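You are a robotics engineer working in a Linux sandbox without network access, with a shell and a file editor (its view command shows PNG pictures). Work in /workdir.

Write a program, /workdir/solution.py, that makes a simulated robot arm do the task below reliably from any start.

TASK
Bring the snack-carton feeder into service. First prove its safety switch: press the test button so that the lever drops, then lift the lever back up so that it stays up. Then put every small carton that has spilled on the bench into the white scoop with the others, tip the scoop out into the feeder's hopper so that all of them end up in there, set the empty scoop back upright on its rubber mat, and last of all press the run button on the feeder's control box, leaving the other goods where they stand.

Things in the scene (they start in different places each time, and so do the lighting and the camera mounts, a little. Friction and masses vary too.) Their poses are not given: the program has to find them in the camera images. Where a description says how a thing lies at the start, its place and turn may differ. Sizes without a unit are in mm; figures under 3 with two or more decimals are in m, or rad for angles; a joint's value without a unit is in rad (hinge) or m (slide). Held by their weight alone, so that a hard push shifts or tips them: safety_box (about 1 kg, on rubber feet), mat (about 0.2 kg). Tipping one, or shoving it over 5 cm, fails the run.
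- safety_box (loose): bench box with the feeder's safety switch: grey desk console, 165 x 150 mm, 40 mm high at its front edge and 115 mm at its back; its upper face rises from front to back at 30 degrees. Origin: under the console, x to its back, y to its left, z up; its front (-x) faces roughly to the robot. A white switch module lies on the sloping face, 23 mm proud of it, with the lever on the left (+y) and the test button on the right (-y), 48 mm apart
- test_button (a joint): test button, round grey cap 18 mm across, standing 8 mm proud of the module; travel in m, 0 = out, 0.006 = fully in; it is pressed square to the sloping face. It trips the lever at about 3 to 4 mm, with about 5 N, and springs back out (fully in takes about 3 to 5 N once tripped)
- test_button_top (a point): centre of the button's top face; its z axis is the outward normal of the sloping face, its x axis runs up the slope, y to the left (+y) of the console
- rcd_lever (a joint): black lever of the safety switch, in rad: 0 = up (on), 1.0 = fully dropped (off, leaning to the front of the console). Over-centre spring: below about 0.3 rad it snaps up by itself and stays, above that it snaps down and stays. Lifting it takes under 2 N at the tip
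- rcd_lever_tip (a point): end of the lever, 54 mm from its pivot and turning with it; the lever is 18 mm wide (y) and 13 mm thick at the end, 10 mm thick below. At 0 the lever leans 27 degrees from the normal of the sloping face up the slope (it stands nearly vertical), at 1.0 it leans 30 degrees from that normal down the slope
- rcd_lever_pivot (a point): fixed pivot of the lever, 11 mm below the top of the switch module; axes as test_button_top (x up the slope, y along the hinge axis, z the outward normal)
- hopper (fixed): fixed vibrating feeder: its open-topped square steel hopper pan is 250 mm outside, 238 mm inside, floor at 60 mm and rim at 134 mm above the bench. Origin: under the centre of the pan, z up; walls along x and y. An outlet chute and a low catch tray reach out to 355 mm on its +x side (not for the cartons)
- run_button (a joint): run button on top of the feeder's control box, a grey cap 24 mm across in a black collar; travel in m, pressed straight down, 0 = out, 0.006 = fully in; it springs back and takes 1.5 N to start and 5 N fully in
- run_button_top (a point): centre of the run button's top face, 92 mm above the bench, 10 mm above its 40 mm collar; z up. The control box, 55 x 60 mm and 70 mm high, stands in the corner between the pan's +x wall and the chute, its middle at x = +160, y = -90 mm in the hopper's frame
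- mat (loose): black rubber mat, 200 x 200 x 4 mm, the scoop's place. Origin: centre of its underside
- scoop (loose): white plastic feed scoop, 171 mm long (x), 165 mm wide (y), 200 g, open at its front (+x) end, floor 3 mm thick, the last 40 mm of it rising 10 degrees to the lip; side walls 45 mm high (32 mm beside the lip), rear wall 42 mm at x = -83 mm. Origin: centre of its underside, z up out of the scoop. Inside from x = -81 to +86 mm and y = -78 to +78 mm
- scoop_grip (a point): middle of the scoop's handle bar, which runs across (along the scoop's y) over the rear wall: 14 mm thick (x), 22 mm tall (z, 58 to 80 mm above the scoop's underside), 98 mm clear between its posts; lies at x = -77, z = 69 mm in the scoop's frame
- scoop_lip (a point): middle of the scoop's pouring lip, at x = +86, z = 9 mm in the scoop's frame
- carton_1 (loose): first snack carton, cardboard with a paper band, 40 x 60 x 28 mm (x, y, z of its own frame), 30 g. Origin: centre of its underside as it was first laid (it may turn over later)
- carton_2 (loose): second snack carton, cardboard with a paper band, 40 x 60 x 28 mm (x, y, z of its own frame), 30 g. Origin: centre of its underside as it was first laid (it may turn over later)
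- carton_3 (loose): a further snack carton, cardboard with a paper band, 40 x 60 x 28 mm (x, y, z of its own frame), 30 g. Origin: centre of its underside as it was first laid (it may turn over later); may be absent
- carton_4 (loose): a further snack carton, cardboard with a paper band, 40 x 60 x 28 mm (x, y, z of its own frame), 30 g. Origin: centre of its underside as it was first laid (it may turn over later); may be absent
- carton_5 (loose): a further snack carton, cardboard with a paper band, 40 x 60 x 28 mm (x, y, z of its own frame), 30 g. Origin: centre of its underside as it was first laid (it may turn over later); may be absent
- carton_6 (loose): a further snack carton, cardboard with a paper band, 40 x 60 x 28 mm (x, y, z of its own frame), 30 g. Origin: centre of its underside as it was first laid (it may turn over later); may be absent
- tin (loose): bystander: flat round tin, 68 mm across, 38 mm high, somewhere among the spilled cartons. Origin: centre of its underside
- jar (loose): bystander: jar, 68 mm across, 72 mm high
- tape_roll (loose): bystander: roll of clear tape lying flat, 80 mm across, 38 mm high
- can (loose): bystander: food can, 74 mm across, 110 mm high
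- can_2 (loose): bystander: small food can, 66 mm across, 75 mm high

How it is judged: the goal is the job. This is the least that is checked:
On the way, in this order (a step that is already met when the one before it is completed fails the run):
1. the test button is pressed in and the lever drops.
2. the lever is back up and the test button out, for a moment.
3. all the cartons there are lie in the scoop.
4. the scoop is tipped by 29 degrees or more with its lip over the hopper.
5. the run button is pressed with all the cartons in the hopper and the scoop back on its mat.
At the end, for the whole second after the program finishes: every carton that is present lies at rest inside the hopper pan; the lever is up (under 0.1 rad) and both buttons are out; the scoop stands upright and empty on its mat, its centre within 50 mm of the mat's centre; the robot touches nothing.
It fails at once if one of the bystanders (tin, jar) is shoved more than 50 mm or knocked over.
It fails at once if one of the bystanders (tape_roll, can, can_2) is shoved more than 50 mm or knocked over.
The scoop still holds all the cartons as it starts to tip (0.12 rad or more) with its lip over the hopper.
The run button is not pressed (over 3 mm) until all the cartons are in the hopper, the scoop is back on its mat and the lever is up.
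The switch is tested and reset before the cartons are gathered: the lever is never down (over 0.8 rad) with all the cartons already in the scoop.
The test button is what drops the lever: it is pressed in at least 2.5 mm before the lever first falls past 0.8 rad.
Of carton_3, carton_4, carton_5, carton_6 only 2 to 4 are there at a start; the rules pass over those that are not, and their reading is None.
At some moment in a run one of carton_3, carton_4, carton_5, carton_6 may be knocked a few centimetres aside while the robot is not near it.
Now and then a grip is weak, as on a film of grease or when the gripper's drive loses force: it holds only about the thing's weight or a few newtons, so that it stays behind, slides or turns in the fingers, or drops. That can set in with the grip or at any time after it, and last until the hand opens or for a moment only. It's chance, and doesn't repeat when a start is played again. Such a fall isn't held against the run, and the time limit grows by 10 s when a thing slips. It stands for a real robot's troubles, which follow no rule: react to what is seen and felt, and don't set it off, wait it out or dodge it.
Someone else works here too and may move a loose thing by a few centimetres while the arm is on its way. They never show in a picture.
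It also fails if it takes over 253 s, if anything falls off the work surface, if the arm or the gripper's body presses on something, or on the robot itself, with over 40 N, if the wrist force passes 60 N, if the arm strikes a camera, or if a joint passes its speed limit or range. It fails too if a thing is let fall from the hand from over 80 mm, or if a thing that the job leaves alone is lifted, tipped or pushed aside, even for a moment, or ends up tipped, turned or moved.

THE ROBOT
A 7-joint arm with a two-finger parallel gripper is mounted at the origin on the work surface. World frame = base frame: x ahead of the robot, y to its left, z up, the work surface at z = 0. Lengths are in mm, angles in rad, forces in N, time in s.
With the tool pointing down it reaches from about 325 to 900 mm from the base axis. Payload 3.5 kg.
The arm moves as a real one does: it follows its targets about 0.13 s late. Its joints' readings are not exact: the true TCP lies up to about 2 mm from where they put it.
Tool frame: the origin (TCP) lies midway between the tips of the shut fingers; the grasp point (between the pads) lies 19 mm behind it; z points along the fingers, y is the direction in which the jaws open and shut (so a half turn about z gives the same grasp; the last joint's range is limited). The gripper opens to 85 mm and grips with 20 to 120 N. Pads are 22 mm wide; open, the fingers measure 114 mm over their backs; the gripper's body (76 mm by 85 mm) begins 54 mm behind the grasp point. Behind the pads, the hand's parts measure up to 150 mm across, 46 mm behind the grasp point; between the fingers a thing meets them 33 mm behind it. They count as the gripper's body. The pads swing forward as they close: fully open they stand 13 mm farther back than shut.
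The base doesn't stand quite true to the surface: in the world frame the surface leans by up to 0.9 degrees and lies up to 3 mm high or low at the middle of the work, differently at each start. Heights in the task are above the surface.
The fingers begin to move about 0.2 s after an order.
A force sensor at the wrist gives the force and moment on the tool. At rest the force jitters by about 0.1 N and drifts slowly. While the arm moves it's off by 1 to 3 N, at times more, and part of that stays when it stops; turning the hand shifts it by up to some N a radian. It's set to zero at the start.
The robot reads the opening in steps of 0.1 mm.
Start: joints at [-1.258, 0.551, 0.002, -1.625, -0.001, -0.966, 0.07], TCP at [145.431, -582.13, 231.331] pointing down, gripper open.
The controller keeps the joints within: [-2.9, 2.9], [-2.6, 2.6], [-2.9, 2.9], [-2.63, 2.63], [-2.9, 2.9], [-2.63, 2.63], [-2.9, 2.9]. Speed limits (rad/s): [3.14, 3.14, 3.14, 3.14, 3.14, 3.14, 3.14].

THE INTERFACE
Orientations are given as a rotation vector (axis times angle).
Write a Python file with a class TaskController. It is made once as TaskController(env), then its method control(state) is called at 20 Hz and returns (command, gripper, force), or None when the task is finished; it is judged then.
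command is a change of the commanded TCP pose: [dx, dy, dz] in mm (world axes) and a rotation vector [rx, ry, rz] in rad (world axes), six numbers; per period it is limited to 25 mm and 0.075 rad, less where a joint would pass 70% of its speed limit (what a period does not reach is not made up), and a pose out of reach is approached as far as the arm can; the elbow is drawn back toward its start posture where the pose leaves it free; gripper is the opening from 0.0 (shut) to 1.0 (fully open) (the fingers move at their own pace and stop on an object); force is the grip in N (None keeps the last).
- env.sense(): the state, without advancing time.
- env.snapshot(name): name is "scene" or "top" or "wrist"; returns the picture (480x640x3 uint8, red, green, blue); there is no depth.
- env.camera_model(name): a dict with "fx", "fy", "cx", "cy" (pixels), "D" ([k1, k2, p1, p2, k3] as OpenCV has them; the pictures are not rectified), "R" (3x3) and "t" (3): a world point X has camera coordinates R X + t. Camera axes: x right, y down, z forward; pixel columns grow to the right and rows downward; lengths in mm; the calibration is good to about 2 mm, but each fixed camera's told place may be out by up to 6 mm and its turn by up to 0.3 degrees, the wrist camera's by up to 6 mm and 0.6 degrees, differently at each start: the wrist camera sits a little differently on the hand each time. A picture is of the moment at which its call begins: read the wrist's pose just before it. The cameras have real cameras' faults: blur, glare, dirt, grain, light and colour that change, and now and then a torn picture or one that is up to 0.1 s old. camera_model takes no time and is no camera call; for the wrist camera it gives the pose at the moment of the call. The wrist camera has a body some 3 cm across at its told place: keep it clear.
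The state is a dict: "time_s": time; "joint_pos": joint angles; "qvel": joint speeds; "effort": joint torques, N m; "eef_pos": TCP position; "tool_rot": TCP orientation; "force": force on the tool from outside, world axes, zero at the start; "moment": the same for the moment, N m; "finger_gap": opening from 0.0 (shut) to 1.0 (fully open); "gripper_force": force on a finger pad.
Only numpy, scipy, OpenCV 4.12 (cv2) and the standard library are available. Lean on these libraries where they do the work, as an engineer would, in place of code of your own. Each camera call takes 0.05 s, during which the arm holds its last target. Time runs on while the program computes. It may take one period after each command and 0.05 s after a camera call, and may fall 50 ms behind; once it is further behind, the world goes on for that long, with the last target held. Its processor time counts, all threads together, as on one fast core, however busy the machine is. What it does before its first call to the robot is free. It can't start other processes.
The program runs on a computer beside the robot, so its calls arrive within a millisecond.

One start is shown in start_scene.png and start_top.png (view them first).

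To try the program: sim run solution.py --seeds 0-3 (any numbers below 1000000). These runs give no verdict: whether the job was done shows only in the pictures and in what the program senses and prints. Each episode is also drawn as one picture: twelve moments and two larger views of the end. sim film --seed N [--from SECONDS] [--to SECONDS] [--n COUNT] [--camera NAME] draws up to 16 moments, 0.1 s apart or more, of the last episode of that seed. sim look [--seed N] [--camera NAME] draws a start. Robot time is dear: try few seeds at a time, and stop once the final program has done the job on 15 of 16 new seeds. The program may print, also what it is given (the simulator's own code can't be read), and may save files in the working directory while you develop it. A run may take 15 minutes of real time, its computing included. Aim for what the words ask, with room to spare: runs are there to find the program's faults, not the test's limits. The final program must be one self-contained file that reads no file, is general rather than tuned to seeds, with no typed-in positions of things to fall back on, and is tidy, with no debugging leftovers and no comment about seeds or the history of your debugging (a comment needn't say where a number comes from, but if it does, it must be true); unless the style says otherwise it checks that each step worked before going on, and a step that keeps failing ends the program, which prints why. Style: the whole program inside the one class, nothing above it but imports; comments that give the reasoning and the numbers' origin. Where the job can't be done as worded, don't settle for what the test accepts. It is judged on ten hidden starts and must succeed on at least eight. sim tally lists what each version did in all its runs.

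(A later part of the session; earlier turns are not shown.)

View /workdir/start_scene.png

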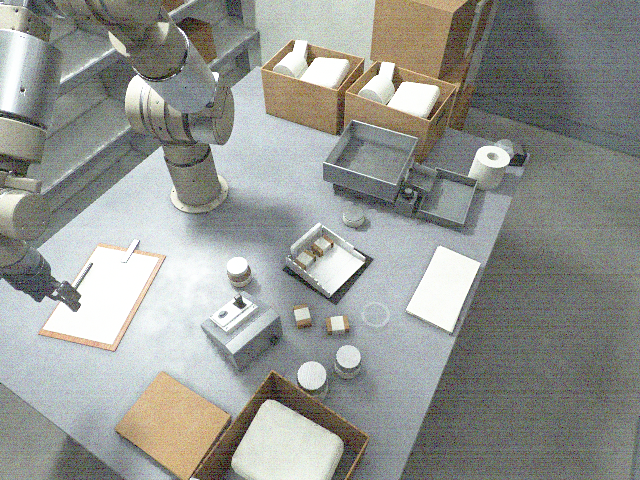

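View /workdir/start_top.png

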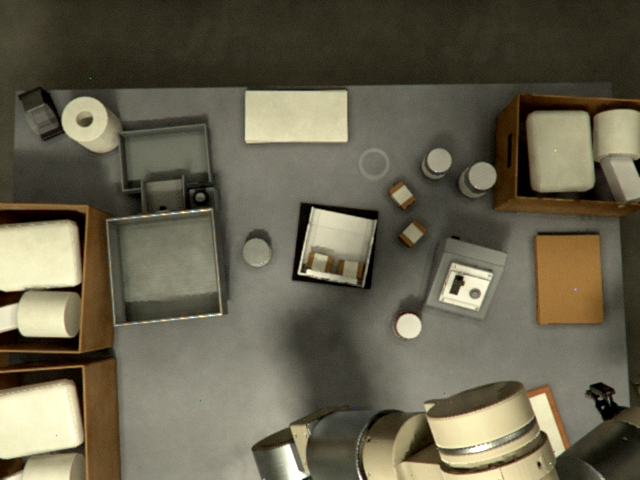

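```bash
cd /workdir; mkdir -p src; cat > src/0head.py <<'E'
import itertools
from types import SimpleNamespace

import cv2
import numpy as np
from scipy.ndimage import map_coordinates
from scipy.optimize import least_squares
from scipy.spatial.transform import Rotation


class TaskController:
    """Tests the safety switch, gathers the cartons, pours them and starts the feeder.

    The job is a generator that yields one command per period. The fixed cameras
    give rough places; the wrist camera, whose mount is calibrated on the way,
    measures each thing again just before it is touched.

    Units are mm, rad, N and s. A thing's pose is (x, y, z, yaw, pitch, roll).
    Sizes are from the task description unless marked "measured" (in camera
    pictures, during development).
    """

    class Failure(Exception):
        """A step that keeps failing; it ends the program."""

E
cat > src/3vision.py <<'E'
    # ------------------------------------------------------------- geometry

    @staticmethod
    def axes(pose):
        return Rotation.from_euler("ZYX", pose[3:6]).as_matrix()

    @classmethod
    def to_world(cls, pose, points):
        return np.asarray(points, float) @ cls.axes(pose).T + pose[:3]

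    @classmethod
    def to_local(cls, pose, points):
        return (np.asarray(points, float) - pose[:3]) @ cls.axes(pose)

    @staticmethod
    def wrap(angle, period=2 * np.pi):
        return (angle + period / 2) % period - period / 2

    def bench_z(self, xy):
        """Bench height, from a plane through the things measured so far.

        The plane is drawn toward z = 0 by the stated tolerances (3 mm, 0.9
        degrees); a measured height counts as good to 2 mm.
        """
        if not self.footings:
            return 0.0
        feet = np.array(list(self.footings.values()))
        middle = feet[:, :2].mean(axis=0)
        rows = np.c_[np.ones(len(feet)), feet[:, :2] - middle] / 2
        prior = np.diag([1 / 3, 1 / 0.01, 1 / 0.01])
        plane = np.linalg.lstsq(np.r_[rows, prior], np.r_[feet[:, 2] / 2, 0, 0, 0], rcond=None)[0]
        return plane[0] + plane[1:] @ (xy[:2] - middle)

    # ---------------------------------------------------------- edge models

    # Top of the switch module, midway between button and lever, in the console's
    # frame (measured); x runs up the slope and z is the outward normal.
    FACE = np.array([-27.5, 0, 100, 0, -np.pi / 6, 0])
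    TEST_BUTTON = np.array([0, -24, 7.0])
    LEVER_PIVOT = np.array([9, 24, -12.0])  # under the middle of the slot
    RUN_BUTTON = np.array([160, -90, 92.0])
    SCOOP_LIP = np.array([86, 0, 9.0])

    def build_models(self):
        """Each model is rows of (point, tangent), brighter on the left seen from above."""

        def path(corners, step):
            rows = []
            for a, b in itertools.pairwise(np.array(corners, float)):
                length = np.linalg.norm(b - a)
                count = max(2, round(length / step))
                rows += [np.r_[a + (b - a) * (i + 1) / (count + 1), (b - a) / length]
                         for i in range(count)]
            return np.array(rows)

        def rectangle(x0, x1, y0, y1, z, step, bright):
            corners = [(x0, y0, z), (x1, y0, z), (x1, y1, z), (x0, y1, z), (x0, y0, z)]
            return path(corners if bright else corners[::-1], step)

        def circle(centre, radius, count, bright):
            a = np.arange(count) * 2 * np.pi / count
            return np.c_[centre + radius * np.c_[np.cos(a), np.sin(a), 0 * a],
                         np.c_[-np.sin(a), np.cos(a), 0 * a] * (1 if bright else -1)]

        # White base plate, black lever slot and the button's dark collar (all measured).
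        face = np.r_[rectangle(-47, 58, -49.5, 49.5, -8, 10, True),
                     rectangle(-16.5, 34.5, 14, 34, 0, 6, False),
                     circle((0, -24, 0), 13, 16, False)]
        console = np.c_[self.to_world(self.FACE, face[:, :3]), face[:, 3:] @ self.axes(self.FACE).T]
        # Wall tops (they step down at x = 40, measured), lip and handle (122 long, measured).
        scoop = np.r_[path([(-85, -82.5, 45), (40, -82.5, 45)], 10),
                      path([(40, -82.5, 32), (86, -82.5, 32)], 10),
                      path([(86, -78, 9), (86, 78, 9)], 10),
                      path([(86, 82.5, 32), (40, 82.5, 32)], 10),
                      path([(40, 82.5, 45), (-85, 82.5, 45)], 10),
                      rectangle(-84, -70, -61, 61, 80, 9, True)]
        # The rims shine; the catch tray's size is measured.
        cap = circle(self.RUN_BUTTON, 12, 16, True)
        hopper = np.r_[rectangle(-125, 125, -125, 125, 134, 20, True),
                       rectangle(-119, 119, -119, 119, 134, 25, False),
                       path([(205, -120, 35), (355, -120, 35), (355, 120, 35), (205, 120, 35)], 35),
                       path([(205, 115, 35), (350, 115, 35), (350, -115, 35), (205, -115, 35)], 35),
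                       cap]
        return {"console": console, "scoop": scoop, "hopper": hopper, "cap": cap,
                "mat": rectangle(-100, 100, -100, 100, 4, 12, False)}

    # -------------------------------------------------------------- cameras

    def picture(self, name):
        """A view from a camera. The median of three pictures drops a torn one."""
        camera = self.env.camera_model(name)
        a, b, c = (self.env.snapshot(name) for _ in range(3))
        image = np.maximum(np.minimum(a, b), np.minimum(np.maximum(a, b), c))
        view = self.make_view(name, camera, image)
        if name == "wrist":
            # Rows below the fingertips, or below a held carton, show the hand.
            state = self.env.sense()
            edge = [42, 0, -15] if self.holding else [17, 0, 0]
            edge = state["eef_pos"] + Rotation.from_rotvec(state["tool_rot"]).apply(edge)
            view.last_row = self.project(view, edge)[1]
        return view

    @staticmethod
    def make_view(name, camera, image):
        image = cv2.GaussianBlur(image.astype(np.float32), (0, 0), 0.7)
        return SimpleNamespace(name=name, camera=camera, image=image, last_row=478,
                               grey=cv2.cvtColor(image, cv2.COLOR_RGB2GRAY))

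    def extrinsics(self, view, mount=None):
        """The told camera pose with the mount correction (shift, turn) applied."""
        mount = self.mount[view.name] if mount is None else mount
        turn = cv2.Rodrigues(mount[3:])[0]
        return turn @ view.camera["R"], turn @ view.camera["t"] + mount[:3]

    def eye(self, view):
        rotation, shift = self.extrinsics(view)
        return -rotation.T @ shift

    def project(self, view, points, mount=None):
        """Pixels of world points (cv2.projectPoints is too slow for whole grids)."""
        rotation, shift = self.extrinsics(view, mount)
        camera = view.camera
        seen = points @ rotation.T + shift
        depth = np.maximum(seen[..., 2], 1.0)
        x, y = seen[..., 0] / depth, seen[..., 1] / depth
        k1, k2, p1, p2, k3 = camera["D"]
        r2 = x * x + y * y
        gain = 1 + r2 * (k1 + r2 * (k2 + r2 * k3)) + 2 * (p1 * y + p2 * x)
        return np.stack([(x * gain + p2 * r2) * camera["fx"] + camera["cx"],
                         (y * gain + p1 * r2) * camera["fy"] + camera["cy"]], axis=-1)

    @staticmethod
    def in_view(view, pixels):
        return ((pixels[..., 0] > 1) & (pixels[..., 0] < 638)
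                & (pixels[..., 1] > 1) & (pixels[..., 1] < view.last_row))

    @staticmethod
    def sample(image, pixels):
        return map_coordinates(image, [pixels[..., 1], pixels[..., 0]], order=1, mode="nearest")

    @staticmethod
    def grid(centre, half, cell):
        """Level grid about a point; rows run along x and columns along y."""
        nx, ny = np.ceil(np.broadcast_to(half, 2) / cell).astype(int)
        return np.moveaxis(np.mgrid[-nx:nx + 1, -ny:ny + 1], 0, -1) * cell + np.asarray(centre[:2])

    def plan_view(self, view, image, grid, z):
        """The image resampled on a level grid at height z, and where that is seen."""
        pixels = self.project(view, np.dstack([grid, np.full(grid.shape[:2], z)]))
        plan = cv2.remap(image, pixels.astype(np.float32), None, cv2.INTER_LINEAR,
                         borderMode=cv2.BORDER_REPLICATE)
        return plan, self.in_view(view, pixels)

    def plan_edges(self, view, grid, z):
        """Plan-view gradient, squashed toward unit length so that lighting matters little."""
        plan, seen = self.plan_view(view, view.grey, grid, z)
        plan = np.log(cv2.GaussianBlur(plan, (0, 0), 0.7) + 15)
        along_x = cv2.Sobel(plan, cv2.CV_32F, 0, 1, scale=1 / 8)
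        along_y = cv2.Sobel(plan, cv2.CV_32F, 1, 0, scale=1 / 8)
        scale = seen / (np.hypot(along_x, along_y) + 0.025)
        return along_x * scale, along_y * scale

    # ------------------------------------------------- finding rigid things

    def search(self, name, views, centre, half, yaws, cell):
        """Best upright pose of an edge model on a grid of places and turns, and its score."""
        model = self.models[name]
        pad = int(np.hypot(model[:, 0], model[:, 1]).max() / cell) + 2
        grid = self.grid(centre, np.add(half, pad * cell), cell)
        nx, ny = np.subtract(grid.shape[:2], 2 * pad)
        levels = np.round(model[:, 2] / 6) * 6
        layers = [{z: self.plan_edges(view, grid, centre[2] + z) for z in set(levels)}
                  for view in views]
        best_score, best_pose = -np.inf, None
        for yaw in yaws:
            turn = self.axes([0, 0, 0, yaw, 0, 0])[:2]
            offsets = np.round(model[:, :3] @ turn.T / cell).astype(int) + pad
            tangents = (model[:, 3:] @ turn.T).tolist()
            total = 0
            for layer in layers:
                score = np.zeros((nx, ny), np.float32)
                for (i, j), (tx, ty), z in zip(offsets, tangents, levels):
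                    along_x, along_y = layer[z]
                    score += tx * along_y[i:i + nx, j:j + ny] - ty * along_x[i:i + nx, j:j + ny]
                # Two cameras may disagree by several mm, so let each slide by a cell or two.
                if len(views) > 1:
                    score = 0.8 * cv2.dilate(score, np.ones((5, 5))) + 0.2 * score
                total = total + score / (len(model) * len(views))
            i, j = np.unravel_index(total.argmax(), total.shape)
            if total[i, j] > best_score:
                best_score = total[i, j]
                best_pose = np.r_[grid[i + pad, j + pad], centre[2], yaw, 0, 0]
        return best_pose, best_score

    def match_edges(self, model, pose, view, reach):
        """Model points with an edge within reach pixels: the points, edge pixels and normals."""
        pixels = self.project(view, self.to_world(pose, model[:, :3]))
        ahead = self.project(view, self.to_world(pose, model[:, :3] + model[:, 3:])) - pixels
        normals = np.c_[ahead[:, 1], -ahead[:, 0]] / np.linalg.norm(ahead, axis=1, keepdims=True)
        steps = np.arange(-reach - 1, reach + 1.01, 0.25)
        profile = self.sample(view.grey, pixels[:, None] + steps[:, None] * normals[:, None])
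        rise, steps = profile[:, 8:] - profile[:, :-8], steps[4:-4]
        peaks = np.zeros(rise.shape, bool)
        peaks[:, 1:-1] = (rise[:, 1:-1] >= rise[:, :-2]) & (rise[:, 1:-1] > rise[:, 2:])
        peaks &= rise > 2 + 0.03 * profile.mean(axis=1, keepdims=True)
        chosen = (peaks * rise * (1 - 0.6 * np.abs(steps) / reach)).argmax(axis=1)
        keep = peaks.any(axis=1) & self.in_view(view, pixels)
        return model[keep, :3], (pixels + steps[chosen, None] * normals)[keep], normals[keep]

    def fit(self, name, pose, views, spread, calibrate=False):
        """Refine a pose on image edges. Returns it and the least share of edges met in a view.

        spread says how far each pose number is expected to move. With calibrate,
        the views' camera mount is refined too, and kept if the fit is good.
        """
        model, camera = self.models[name], views[0].name
        pose0, mount0 = pose, self.mount[camera]
        mount_spread = np.linalg.cholesky(self.mount_covariance[camera])

        def unpack(x):
            return pose0 + x[:6] * spread, mount0 + mount_spread @ x[7:] if calibrate else mount0

        def residuals(x, matches):
            # x[6] lets bright things look a fraction of a pixel too large (bloom).
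            trial, mount = unpack(x)
            misses = np.concatenate([
                ((self.project(view, self.to_world(trial, points), mount) - found) * normals).sum(1)
                for view, (points, found, normals) in zip(views, matches)]) + 0.2 * x[6]
            return np.r_[np.sign(misses) * np.sqrt(np.log1p(misses ** 2)), x]  # Cauchy loss

        x = np.zeros(13 if calibrate else 7)
        for reach in (8, 4, 2) if camera == "wrist" else (4, 2):
            matches = [self.match_edges(model, pose, view, reach) for view in views]
            result = least_squares(residuals, x, args=(matches,), max_nfev=12, ftol=1e-4)
            x = result.x
            pose, self.mount[camera] = unpack(x)
        share = min(len(self.match_edges(model, pose, view, 1.5)[0]) for view in views) / len(model)
        if calibrate and share > self.GOOD_FIT:
            self.mount_covariance[camera] = np.linalg.inv(result.jac.T @ result.jac)[7:, 7:]
        else:
            self.mount[camera] = mount0
        return pose, share

    GOOD_FIT = 0.55
    FREE = np.array([20, 20, 4, 0.1, 0.008, 0.008])  # height and lean within the bench's tolerance
    SLIDING = np.array([20, 20, 0.5, 0.1, 0.001, 0.001])  # height already known

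    # -------------------------------------------- finding cartons and goods

    # Size along x, y, z of a carton lying flat, on its side or on its end, and
    # the axis that its paper band goes round.
    RESTS = (((40, 60, 28), 1), ((28, 60, 40), 1), ((40, 28, 60), 2))
    BAND = 34  # width of the paper band (measured)
    CORNERS = np.array(list(itertools.product((-0.5, 0.5), repeat=3)))

    def cardboard(self, view, grid, z, cell):
        """Plan view, 0 to 1, of small patches that are more orange than their surroundings."""
        plan, seen = self.plan_view(view, view.image, grid, z)
        red, blue = plan[..., 0], plan[..., 2]
        orange = cv2.GaussianBlur((red - blue) / (red + blue + 20), (0, 0), 0.7)
        # A median over 150 mm is the bench's own tint, or the cardboard of a big box.
        coarse = cv2.resize(orange, None, fx=cell / 6, fy=cell / 6, interpolation=cv2.INTER_AREA)
        tint = cv2.medianBlur(np.clip(coarse * 200 + 100, 0, 255).astype(np.uint8), 25)
        orange = (orange - cv2.resize((tint.astype(np.float32) - 100) / 200, seen.shape[::-1])) * seen
        # Glare washes colour out, so the cut is at half of the nearby peak.
        peak = cv2.dilate(cv2.blur(orange, (3, 3)), np.ones((int(30 / cell) | 1,) * 2))
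        return np.clip((orange / np.maximum(peak, 0.1) - 0.35) / 0.3, 0, 1)

    def carton_template(self, rest, yaw, eye, level, radius, cell):
        """Plan view, at height level, of a carton's bare ends and of its outline plus a margin.

        eye is the camera's place as seen from under the carton's middle.
        """
        size, axis = np.array(rest[0], float), rest[1]
        turn = cv2.Rodrigues(np.array([0, 0, yaw], float))[0]
        ends = np.zeros((2 * radius + 1,) * 2, np.uint8)
        whole = ends.copy()
        # Paint the far end, the band and the near end, in that order.
        near = np.copysign((60 + self.BAND) / 4, eye @ turn[:, axis])
        end = (60 - self.BAND) / 2
        for offset, length, colour in ((-near, end, 1), (0, self.BAND, 0), (near, end, 1)):
            corners = self.CORNERS * size
            corners[:, axis] = self.CORNERS[:, axis] * length + offset
            corners[:, :2] -= self.CORNERS[:, :2] * cell * 0.8  # filling adds a border
            corners = corners @ turn.T + [0, 0, size[2] / 2]
            flat = eye[:2] + (corners[:, :2] - eye[:2]) * (eye[2] - level) / (eye[2] - corners[:, 2:])
            hull = cv2.convexHull(np.round((flat[:, ::-1] / cell + radius) * 16).astype(np.int32))
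            cv2.fillConvexPoly(ends, hull, colour, shift=4)
            cv2.fillConvexPoly(whole, hull, 1, shift=4)
        whole = cv2.dilate(whole, np.ones((int(8 / cell) | 1,) * 2))
        return ends.astype(np.float32), whole.astype(np.float32)

    def find_cartons(self, view, centre, half, least=0.62):
        """Cartons resting at the height of centre, by overlap (Dice) with a drawn carton."""
        cell = 1.5 if view.name == "wrist" else 2.5
        level, radius, play = 24, int(56 / cell), int(32 / cell)
        pad = radius + play
        grid = self.grid(centre, np.add(half, pad * cell), cell)
        mask = self.cardboard(view, grid, centre[2] + level, cell)

        def match(row, column, rest, yaw):
            eye = self.eye(view) - np.r_[grid[row, column], centre[2]]
            ends, whole = self.carton_template(rest, yaw, eye, level, radius, cell)
            patch = mask[row - pad:row + pad + 1, column - pad:column + pad + 1]
            dice = (2 * cv2.matchTemplate(patch, ends, cv2.TM_CCORR)
                    / (cv2.matchTemplate(patch, whole, cv2.TM_CCORR) + ends.sum()))
            i, j = np.unravel_index(dice.argmax(), dice.shape)
            # Lying flat is by far the likeliest; an end view is just an orange patch.
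            handicap = (0, 0.04, 0.14)[self.RESTS.index(rest)]
            pose = np.r_[grid[row + i - play, column + j - play], centre[2], yaw, 0, 0]
            return SimpleNamespace(pose=pose, rest=rest, size=np.array(rest[0], float),
                                   score=dice[i, j] - handicap)

        def covers(carton, xy, margin):
            offset = self.to_local(carton.pose, np.r_[xy[:2], centre[2]])
            return np.all(np.abs(offset[:2]) < carton.size[:2] / 2 + margin)

        found = []
        _, _, stats, centroids = cv2.connectedComponentsWithStats((mask > 0.5).astype(np.uint8))
        for area, (column, row) in zip(stats[1:, 4] * cell ** 2, centroids[1:].astype(int)):
            inside = pad <= row < mask.shape[0] - pad and pad <= column < mask.shape[1] - pad
            known = any(c.score > 0.75 and covers(c, grid[row, column], 0) for c in found)
            if inside and 180 < area < 5000 and not known:
                best = max((match(row, column, rest, yaw) for rest in self.RESTS
                            for yaw in np.arange(12) * np.pi / 12), key=lambda c: c.score)
                if best.score > least - 0.15:
                    found.append(max((match(row, column, best.rest, best.pose[3] + turn)
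                                      for turn in np.linspace(-0.15, 0.15, 11)),
                                     key=lambda c: c.score))
        cartons = []
        for carton in sorted(found, key=lambda c: -c.score):
            if carton.score > least and not any(covers(c, carton.pose, 10) for c in cartons):
                cartons.append(carton)
        return cartons

    GOODS = ((34, 38), (40, 38), (33.5, 74), (37, 110))  # radius, height: tin, tape, jar or small can, can

    def find_goods(self, view, centre, half):
        """Round tops near a point as (x, y, radius, top z, score).

        One view cannot tell a low wide top from a tall narrow one, so every
        reading that fits is kept.
        """
        cell, found = 2.0, []
        grid = self.grid(centre, half + 45, cell)
        offsets = self.grid((0, 0), 45, cell)
        distance = np.linalg.norm(offsets, axis=2) + 1e-6
        bearing = np.arctan2(offsets[..., 1], offsets[..., 0])
        for radius, height in self.GOODS:
            along_x, along_y = self.plan_edges(view, grid, centre[2] + height)
            strength = np.hypot(along_x, along_y) + 1e-6
            ring = np.exp(-((distance - radius) / 1.5) ** 2)
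            ring /= ring.sum()
            # Doubled angles: an edge across the radius counts whichever side is brighter.
            score = (cv2.filter2D((along_x ** 2 - along_y ** 2) / strength, -1, ring * np.cos(2 * bearing))
                     + cv2.filter2D(2 * along_x * along_y / strength, -1, ring * np.sin(2 * bearing)))
            peaks = (score == cv2.dilate(score, np.ones((25, 25)))) & (score > 0.25)
            found += [(*xy, radius, centre[2] + height, s) for xy, s in zip(grid[peaks], score[peaks])]
        return found

E
cat > tv.py <<'E'
import pickle,time,sys
exec(open('src/0head.py').read()+open('src/3vision.py').read())
np.set_printoptions(precision=2,suppress=True,linewidth=170)
def new():
    c=TaskController(); c.models=c.build_models(); c.footings={}
    c.mount={n:np.zeros(6) for n in ['top','scene','wrist']}; c.mount_covariance={n:np.diag(np.r_[[3.5]*3,[.006]*3]**2) for n in c.mount}; return c
def draw(c,v,things=(),cartons=(),goods=(),s=2):
    im=cv2.resize(v.image[...,::-1].clip(0,255).astype('u1'),None,fx=s,fy=s)
    P=lambda X: np.round((c.project(v,X)+.5)*s-.5).astype(int)
    for n,p in things:
        for u in P(c.to_world(p,c.models[n][:,:3])): cv2.circle(im,tuple(map(int,u)),1,(0,0,255),-1)
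    for k in cartons:
        u=P(c.to_world(k.pose,np.array([[-.5,-.5,1],[.5,-.5,1],[.5,.5,1],[-.5,.5,1]])*k.size)); cv2.polylines(im,[u],True,(0,255,0)); cv2.putText(im,'%.2f'%k.score,tuple(map(int,u.max(0))),0,.5,(0,255,255))
    for g in goods:
        a=np.linspace(0,6.28,30); u=P(np.c_[g[0]+g[2]*np.cos(a),g[1]+g[2]*np.sin(a),0*a+g[3]]); cv2.polylines(im,[u],True,(255,0,255)); cv2.putText(im,'%d:%.2f'%(g[3],g[4]),tuple(map(int,u.mean(0)+[-20,(g[3]+g[2]*2-150)*.6])),0,.4,(255,0,0))
    return im
if __name__=='__main__':
  ims=[]
  for s in range(13):
    d=pickle.load(open(f'd/fix{s}.pkl','rb')); c=new()
    V=[c.make_view(n,d[n][0],np.median(d[n][1],0)) for n in d]; th=[]
    for n in ['console','scoop','hopper']:
        t=time.process_time(); p,sc=c.search(n,V,(550,0,0),(300,600),np.arange(-1.2,1.21,.06),4); t=time.process_time()-t
        o=[c.search(n,[v],(550,0,0),(300,600),np.arange(-1.2,1.21,.06),4) for v in V]
        p2,sh=c.fit(n,p,V[:1],c.FREE); th.append((n,p2))
        print(s,n,p2[:4],'%.2f share %.2f t%.1f'%(sc,sh,t),[(round(float(b),2),int(np.linalg.norm(a[:2]-p2[:2]))) for a,b in o])
    t=time.process_time();K=c.find_cartons(V[0],(550,0,0),(350,600),.5);print(time.process_time()-t,[(k.pose[:2].astype(int).tolist(),round(float(k.score),2),int(k.size[2])) for k in K])
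    K2=c.find_cartons(V[1],(550,0,0),(350,600),.5);print('scene',[(k.pose[:2].astype(int).tolist(),round(float(k.score),2),int(k.size[2])) for k in K2])
    G=c.find_goods(V[0],(550,-100,0),330)
    ims.append(draw(c,V[0],th,K,G)[180:780,180:1130])
  for k in range(2): cv2.imwrite(f'm{k}.png',np.vstack([np.hstack(ims[1+6*k+j*2:1+6*k+j*2+2]) for j in range(3)]))
E
python3 --version; python3 tv.py
```

View /workdir/m1.png

```text
Python 3.13.15
0 console [ 508.68 -424.32    0.33   -0.29] 0.77 share 1.00 t0.4 [(0.82, 1), (0.73, 6)]
0 scoop [611.62  42.48   5.06  -0.18] 0.64 share 0.88 t0.3 [(0.85, 2), (0.55, 16)]
0 hopper [409.18 368.17   4.64   0.07] 0.29 share 0.61 t0.5 [(0.42, 12), (0.34, 17)]
1.4753988790000006 [([587, -260], 0.89, 28), ([402, -262], 0.87, 28), ([477, 197], 0.79, 28), ([565, 12], 0.79, 40), ([577, 92], 0.75, 28), ([562, 482], 0.73, 28), ([355, -542], 0.72, 60), ([232, 572], 0.71, 28), ([530, -547], 0.7, 60), ([510, 600], 0.67, 28), ([280, 370], 0.64, 40), ([285, 312], 0.63, 40), ([550, 360], 0.63, 40), ([245, 485], 0.62, 28), ([350, 250], 0.58, 28), ([660, -57], 0.58, 40), ([545, 122], 0.55, 40), ([602, -52], 0.54, 40), ([830, -62], 0.52, 28), ([312, -235], 0.51, 28)]
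scene [([577, -257], 0.91, 28), ([462, 212], 0.89, 28), ([390, -260], 0.89, 28), ([562, 105], 0.72, 28), ([315, -557], 0.7, 28), ([522, 560], 0.69, 28), ([547, 25], 0.65, 28)]
1 console [ 477.57 -375.14    0.94   -0.41] 0.72 share 0.97 t0.3 [(0.83, 0), (0.69, 15)]
1 scoop [618.25  65.92   3.99  -0.04] 0.82 share 0.94 t0.3 [(0.89, 2), (0.82, 12)]
1 hopper [434.54 360.68  -1.03  -0.07] 0.46 share 0.88 t0.5 [(0.57, 0), (0.41, 9)]
0.9089719819999997 [([647, -115], 0.88, 28), ([557, -192], 0.88, 28), ([420, 107], 0.87, 28), ([575, 30], 0.84, 28), ([575, 105], 0.82, 40), ([340, -540], 0.73, 60), ([522, -535], 0.71, 60), ([327, 552], 0.7, 60), ([775, -535], 0.65, 28), ([237, 545], 0.63, 28), ([582, 397], 0.61, 40), ([315, -307], 0.54, 28), ([632, 0], 0.53, 28), ([665, 182], 0.52, 28)]
scene [([575, 100], 0.89, 28), ([562, -202], 0.88, 28), ([655, -125], 0.87, 28), ([425, 102], 0.82, 28), ([215, 537], 0.71, 28), ([325, -562], 0.7, 40), ([577, 25], 0.66, 28), ([315, -307], 0.6, 28)]
2 console [ 379.71 -322.54    1.05   -0.51] 0.76 share 0.96 t0.3 [(0.81, 2), (0.71, 5)]
2 scoop [575.71  46.56   5.74  -0.12] 0.77 share 1.00 t0.3 [(0.89, 2), (0.73, 13)]
2 hopper [448.52 347.47   4.91  -0.14] 0.32 share 0.79 t0.5 [(0.38, 1), (0.38, 13)]
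2.391145527999999 [([422, 162], 0.87, 28), ([677, -225], 0.86, 28), ([535, 92], 0.78, 28), ([522, -35], 0.77, 28), ([525, 50], 0.77, 60), ([535, -545], 0.72, 60), ([357, -540], 0.72, 60), ([887, 620], 0.71, 40), ([400, 597], 0.68, 28), ([745, -512], 0.66, 28), ([392, 155], 0.66, 40), ([542, 592], 0.66, 28), ([307, 420], 0.66, 60), ([827, 515], 0.65, 28), ([325, 257], 0.65, 28), ([370, -35], 0.64, 60), ([722, 215], 0.63, 28), ([302, 467], 0.63, 28), ([637, -452], 0.63, 60), ([597, 260], 0.63, 28), ([530, 140], 0.63, 28), ([502, -512], 0.62, 40), ([767, 435], 0.62, 28), ([502, 187], 0.61, 28), ([600, 215], 0.61, 40), ([462, 207], 0.6, 28), ([350, -327], 0.59, 28), ([650, 220], 0.59, 40), ([307, 212], 0.58, 28), ([260, -395], 0.58, 28), ([412, 205], 0.57, 40), ([300, 162], 0.56, 60), ([482, -412], 0.56, 28), ([367, -420], 0.52, 28), ([767, -300], 0.51, 40)]
scene [([670, -220], 0.91, 28), ([412, 167], 0.87, 28), ([520, 102], 0.86, 28), ([507, -22], 0.73, 28), ([327, -560], 0.7, 40), ([212, 542], 0.64, 28), ([480, -422], 0.6, 28), ([640, 62], 0.57, 28), ([760, -270], 0.53, 28)]
3 console [ 400.92 -410.47    1.68   -0.42] 0.75 share 0.95 t0.3 [(0.82, 1), (0.7, 5)]
3 scoop [597.4  -79.12   5.4   -0.42] 0.78 share 1.00 t0.3 [(0.86, 1), (0.72, 3)]
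3 hopper [373.75 259.11  -1.82   0.09] 0.37 share 0.76 t0.5 [(0.34, 0), (0.42, 3)]
1.576053494 [([575, -252], 0.87, 28), ([447, 7], 0.86, 28), ([390, -250], 0.85, 28), ([530, -52], 0.77, 28), ([577, -22], 0.75, 28), ([540, -95], 0.74, 40), ([350, -552], 0.74, 60), ([527, -552], 0.72, 60), ([890, 605], 0.71, 28), ([737, 342], 0.64, 28), ([532, 202], 0.63, 40), ([365, -585], 0.63, 28), ([625, -427], 0.59, 40), ([220, 315], 0.58, 40), ([230, 150], 0.56, 40), ([657, -22], 0.55, 28), ([227, 242], 0.55, 40), ([567, 370], 0.54, 28), ([520, 355], 0.54, 40), ([245, 400], 0.52, 28), ([305, -267], 0.52, 28), ([745, 222], 0.52, 40), ([520, 252], 0.52, 28), ([372, -427], 0.51, 28)]
scene [([392, -247], 0.91, 28), ([577, -247], 0.89, 28), ([447, 10], 0.88, 28), ([570, -15], 0.86, 28), ([537, -87], 0.83, 28), ([680, -410], 0.7, 28), ([327, -562], 0.7, 28), ([582, 522], 0.7, 28), ([297, -257], 0.61, 28), ([232, 555], 0.6, 28)]
4 console [ 459.15 -380.16   -1.24   -0.47] 0.75 share 0.88 t0.3 [(0.8, 1), (0.7, 4)]
4 scoop [606.31  67.25   3.39   0.04] 0.75 share 1.00 t0.3 [(0.9, 0), (0.66, 25)]
4 hopper [424.47 338.99  -3.46  -0.11] 0.38 share 0.84 t0.5 [(0.44, 2), (0.4, 11)]
1.707788278999999 [([567, -182], 0.86, 28), ([467, -117], 0.85, 28), ([560, 107], 0.82, 40), ([562, 30], 0.81, 40), ([337, -552], 0.73, 60), ([525, -550], 0.71, 60), ([725, -515], 0.71, 28), ([405, -265], 0.69, 60), ([487, -327], 0.67, 28), ([572, -17], 0.64, 28), ([547, -452], 0.64, 60), ([355, 550], 0.62, 28), ([240, 587], 0.61, 28), ([527, 70], 0.61, 28), ([535, -17], 0.6, 28), ([442, -387], 0.6, 28), ([602, 410], 0.59, 28), ([667, 435], 0.56, 40), ([215, 525], 0.55, 28), ([587, 267], 0.53, 28), ([670, 147], 0.51, 60), ([880, 597], 0.51, 28)]
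scene [([552, 117], 0.89, 28), ([565, -180], 0.89, 28), ([465, -115], 0.88, 28), ([552, 545], 0.74, 28), ([315, -560], 0.71, 40), ([557, 42], 0.69, 28), ([562, -565], 0.67, 40), ([192, 540], 0.66, 28), ([327, -252], 0.57, 28)]
5 console [ 504.41 -308.69    0.23   -0.42] 0.75 share 0.97 t0.3 [(0.83, 1), (0.7, 9)]
5 scoop [515.9   25.71   4.15   0.05] 0.83 share 1.00 t0.3 [(0.87, 3), (0.79, 2)]
5 hopper [349.43 303.4    0.77  -0.14] 0.35 share 0.85 t0.4 [(0.34, 0), (0.37, 7)]
1.0268976680000002 [([685, -210], 0.89, 28), ([572, -157], 0.88, 28), ([470, 60], 0.86, 28), ([472, -15], 0.84, 28), ([342, -547], 0.73, 60), ([522, -542], 0.72, 60), ([867, 617], 0.7, 40), ([552, -95], 0.63, 28), ([605, 592], 0.62, 28), ([860, 552], 0.62, 28), ([322, 552], 0.61, 28), ([470, 110], 0.6, 28), ([325, -247], 0.56, 28), ([827, -57], 0.53, 28)]
scene [([685, -212], 0.9, 28), ([572, -160], 0.9, 28), ([462, 62], 0.85, 28), ([805, -415], 0.71, 28), ([577, -412], 0.71, 28), ([327, -567], 0.7, 40), ([585, 530], 0.67, 28), ([465, -10], 0.66, 28), ([577, -112], 0.59, 28), ([780, -277], 0.54, 28), ([307, -252], 0.54, 28), ([482, 535], 0.5, 28)]
6 console [ 398.94 -389.44   -0.84   -0.58] 0.73 share 0.91 t0.3 [(0.79, 2), (0.7, 6)]
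6 scoop [563.23  12.17   3.95   0.07] 0.74 share 0.99 t0.3 [(0.91, 1), (0.63, 12)]
6 hopper [473.78 308.36   0.88   0.1 ] 0.36 share 0.90 t0.5 [(0.42, 0), (0.34, 11)]
1.7031750629999998 [([462, -170], 0.89, 28), ([642, -187], 0.89, 28), ([497, -272], 0.88, 28), ([607, -265], 0.88, 28), ([517, -32], 0.84, 28), ([512, 50], 0.81, 28), ([352, -552], 0.72, 60), ([530, -552], 0.71, 60), ([457, -302], 0.69, 28), ([395, 590], 0.68, 40), ([522, -77], 0.65, 28), ([687, 265], 0.61, 28), ([502, 527], 0.6, 28), ([515, 100], 0.58, 28), ([537, 567], 0.56, 28), ([482, -22], 0.55, 40), ([407, -410], 0.54, 40), ([652, 260], 0.53, 28), ([640, 432], 0.52, 40), ([635, -47], 0.51, 28), ([877, 600], 0.51, 28), ([612, 392], 0.51, 28)]
scene [([462, -162], 0.9, 28), ([510, 62], 0.89, 28), ([497, -265], 0.88, 28), ([607, -257], 0.87, 28), ([642, -182], 0.85, 28), ([577, 557], 0.76, 40), ([697, -407], 0.75, 28), ([325, -565], 0.71, 40), ([517, -20], 0.66, 28), ([282, -220], 0.62, 28), ([242, 530], 0.58, 28)]
7 console [ 501.29 -399.66    1.63   -0.38] 0.73 share 0.95 t0.3 [(0.82, 0), (0.65, 0)]
7 scoop [614.91   4.95   5.65  -0.19] 0.75 share 1.00 t0.3 [(0.88, 1), (0.65, 11)]
7 hopper [475.7  305.29   2.61   0.1 ] 0.27 share 0.77 t0.4 [(0.29, 2), (0.3, 12)]
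1.7030988169999972 [([625, -200], 0.86, 28), ([545, -177], 0.86, 28), ([425, -170], 0.86, 28), ([445, 140], 0.85, 28), ([567, -25], 0.81, 40), ([575, 50], 0.76, 40), ([347, -545], 0.72, 60), ([512, 592], 0.7, 28), ([842, 360], 0.66, 28), ([670, 257], 0.65, 28), ([622, 230], 0.65, 28), ([737, -510], 0.64, 28), ([887, 610], 0.63, 40), ([292, -270], 0.63, 60), ([577, 470], 0.62, 40), ([805, 532], 0.62, 28), ([860, -172], 0.57, 60), ([480, 180], 0.57, 40), ([555, 80], 0.56, 40), ([537, 17], 0.56, 28), ([805, 252], 0.54, 28), ([405, -337], 0.52, 28), ([762, -252], 0.52, 28), ([612, 372], 0.51, 28)]
scene [([542, -172], 0.91, 28), ([422, -165], 0.91, 28), ([442, 147], 0.91, 28), ([622, -195], 0.89, 28), ([567, 62], 0.88, 28), ([577, 562], 0.77, 40), ([322, -562], 0.7, 40), ([557, -10], 0.7, 28), ([337, -237], 0.62, 28), ([240, 535], 0.6, 28)]
8 console [ 451.93 -285.36    1.07   -0.18] 0.74 share 0.91 t0.3 [(0.83, 2), (0.68, 10)]
8 scoop [559.92  10.53   4.29  -0.24] 0.75 share 1.00 t0.2 [(0.91, 2), (0.62, 8)]
8 hopper [374.89 340.03   0.18  -0.04] 0.34 share 0.81 t0.4 [(0.49, 0), (0.23, 13)]
1.2687727170000045 [([695, -187], 0.88, 28), ([595, -175], 0.86, 28), ([527, 57], 0.81, 28), ([505, -15], 0.78, 28), ([345, -552], 0.72, 60), ([527, 417], 0.71, 60), ([530, -550], 0.7, 60), ([780, -505], 0.7, 28), ([425, -295], 0.63, 28), ([320, -290], 0.61, 28), ([817, 545], 0.6, 28), ([885, 597], 0.59, 28), ([597, 432], 0.56, 28), ([750, -357], 0.55, 28), ([452, -257], 0.55, 28), ([830, 157], 0.55, 28), ([562, 280], 0.53, 40), ([225, 387], 0.51, 60), ([827, -52], 0.51, 28)]
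scene [([702, -190], 0.9, 28), ([602, -177], 0.89, 28), ([537, 50], 0.77, 40), ([507, -12], 0.74, 28), ([332, -567], 0.71, 40), ([837, -492], 0.7, 28), ([517, 517], 0.63, 28), ([307, -277], 0.61, 28), ([505, 72], 0.54, 28), ([842, -50], 0.51, 28)]
9 console [ 368.35 -334.49    1.51   -0.5 ] 0.75 share 0.96 t0.3 [(0.8, 2), (0.73, 10)]
9 scoop [545.71  -8.59   3.27   0.08] 0.70 share 0.95 t0.2 [(0.85, 0), (0.64, 14)]
9 hopper [451.17 320.66  -2.73   0.05] 0.37 share 0.81 t0.4 [(0.46, 1), (0.39, 13)]
1.4454424109999948 [([417, 157], 0.85, 28), ([675, -220], 0.84, 28), ([450, -165], 0.83, 28), ([502, -52], 0.79, 28), ([495, 27], 0.78, 28), ([767, -490], 0.76, 28), ([355, -545], 0.72, 60), ([532, -545], 0.71, 60), ([260, 512], 0.66, 60), ([455, -115], 0.64, 40), ([372, 572], 0.63, 28), ([442, 530], 0.63, 28), ([325, 545], 0.63, 60), ([342, -340], 0.62, 28), ([600, 532], 0.62, 28), ([572, 565], 0.58, 28), ([397, 530], 0.56, 28), ([345, 512], 0.52, 60)]
scene [([437, -162], 0.9, 28), ([665, -215], 0.9, 28), ([405, 162], 0.89, 28), ([480, 35], 0.87, 28), ([560, 540], 0.79, 28), ([317, -562], 0.71, 28), ([485, -40], 0.69, 28), ([207, 527], 0.64, 28), ([832, -480], 0.6, 28), ([277, -137], 0.59, 28)]
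10 console [ 513.14 -399.78    0.98   -0.41] 0.79 share 0.97 t0.3 [(0.84, 0), (0.77, 6)]
10 scoop [589.41  19.84   3.63   0.15] 0.74 share 0.90 t0.3 [(0.9, 0), (0.63, 20)]
10 hopper [506.04 338.37   0.4   -0.1 ] 0.42 share 0.86 t0.4 [(0.5, 2), (0.38, 9)]
1.5866542349999975 [([425, 80], 0.9, 28), ([565, -257], 0.88, 28), ([620, -175], 0.87, 28), ([550, -22], 0.81, 40), ([540, 50], 0.81, 28), ([402, 597], 0.73, 28), ([350, -545], 0.71, 60), ([525, -542], 0.7, 60), ([497, 592], 0.68, 28), ([650, -480], 0.67, 28), ([842, -472], 0.66, 60), ([752, -485], 0.63, 28), ([885, 602], 0.63, 40), ([497, -412], 0.56, 28), ([742, 442], 0.56, 28), ([552, -72], 0.52, 40), ([677, 255], 0.52, 28)]
scene [([425, 90], 0.86, 28), ([620, -167], 0.85, 28), ([567, -252], 0.85, 28), ([537, 62], 0.84, 28), ([727, -405], 0.78, 28), ([327, -560], 0.7, 40), ([295, 560], 0.68, 28), ([547, -12], 0.68, 28), ([355, -292], 0.61, 28)]
11 console [ 444.97 -408.36    0.1    -0.63] 0.68 share 0.94 t0.3 [(0.63, 1), (0.76, 6)]
11 scoop [628.58  -8.49   4.74   0.  ] 0.81 share 0.83 t0.2 [(0.84, 2), (0.8, 3)]
11 hopper [423.44 267.35  -3.92  -0.11] 0.28 share 0.76 t0.4 [(0.35, 1), (0.23, 7)]
0.5849595890000003 [([587, 30], 0.86, 28), ([587, -47], 0.84, 28), ([447, 30], 0.83, 28), ([395, -182], 0.82, 28), ([340, -552], 0.74, 60), ([517, -552], 0.73, 60), ([620, -465], 0.66, 60), ([885, -522], 0.62, 60)]
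scene [([395, -185], 0.91, 28), ([585, 27], 0.9, 28), ([450, 25], 0.9, 28), ([582, -45], 0.71, 28), ([582, 515], 0.7, 28), ([320, -565], 0.7, 40), ([337, -287], 0.56, 28)]
12 console [ 347.11 -360.08    1.57   -0.76] 0.69 share 0.95 t0.3 [(0.8, 1), (0.62, 13)]
12 scoop [624.39 -74.93   5.74  -0.1 ] 0.74 share 0.99 t0.3 [(0.87, 2), (0.66, 9)]
12 hopper [429.92 313.29  -1.6   -0.12] 0.31 share 0.84 t0.5 [(0.44, 2), (0.24, 9)]
2.0924747560000014 [([455, 117], 0.86, 28), ([660, -267], 0.85, 28), ([417, -237], 0.84, 28), ([585, -30], 0.81, 40), ([577, -107], 0.77, 40), ([720, -505], 0.75, 28), ([345, -542], 0.72, 60), ([627, 590], 0.68, 60), ([425, -290], 0.68, 28), ([710, -457], 0.67, 60), ([530, -545], 0.65, 60), ([552, -77], 0.65, 28), ([592, 17], 0.62, 28), ([290, 545], 0.61, 40), ([242, 535], 0.6, 28), ([552, -15], 0.59, 40), ([395, 552], 0.59, 28), ([290, 380], 0.58, 60), ([827, 580], 0.58, 40), ([887, 605], 0.58, 28), ([532, 492], 0.57, 28), ([780, -237], 0.56, 28), ([640, 220], 0.56, 40), ([572, -160], 0.53, 40), ([330, -365], 0.52, 28), ([757, 212], 0.52, 28), ([597, 235], 0.51, 28), ([740, -100], 0.5, 28)]
scene [([460, 107], 0.91, 28), ([420, -245], 0.9, 28), ([662, -272], 0.89, 28), ([582, -32], 0.89, 28), ([577, 522], 0.75, 28), ([572, -107], 0.74, 28), ([542, -570], 0.73, 60), ([327, -560], 0.7, 40), ([225, 507], 0.63, 28), ([280, -185], 0.62, 28)]
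```

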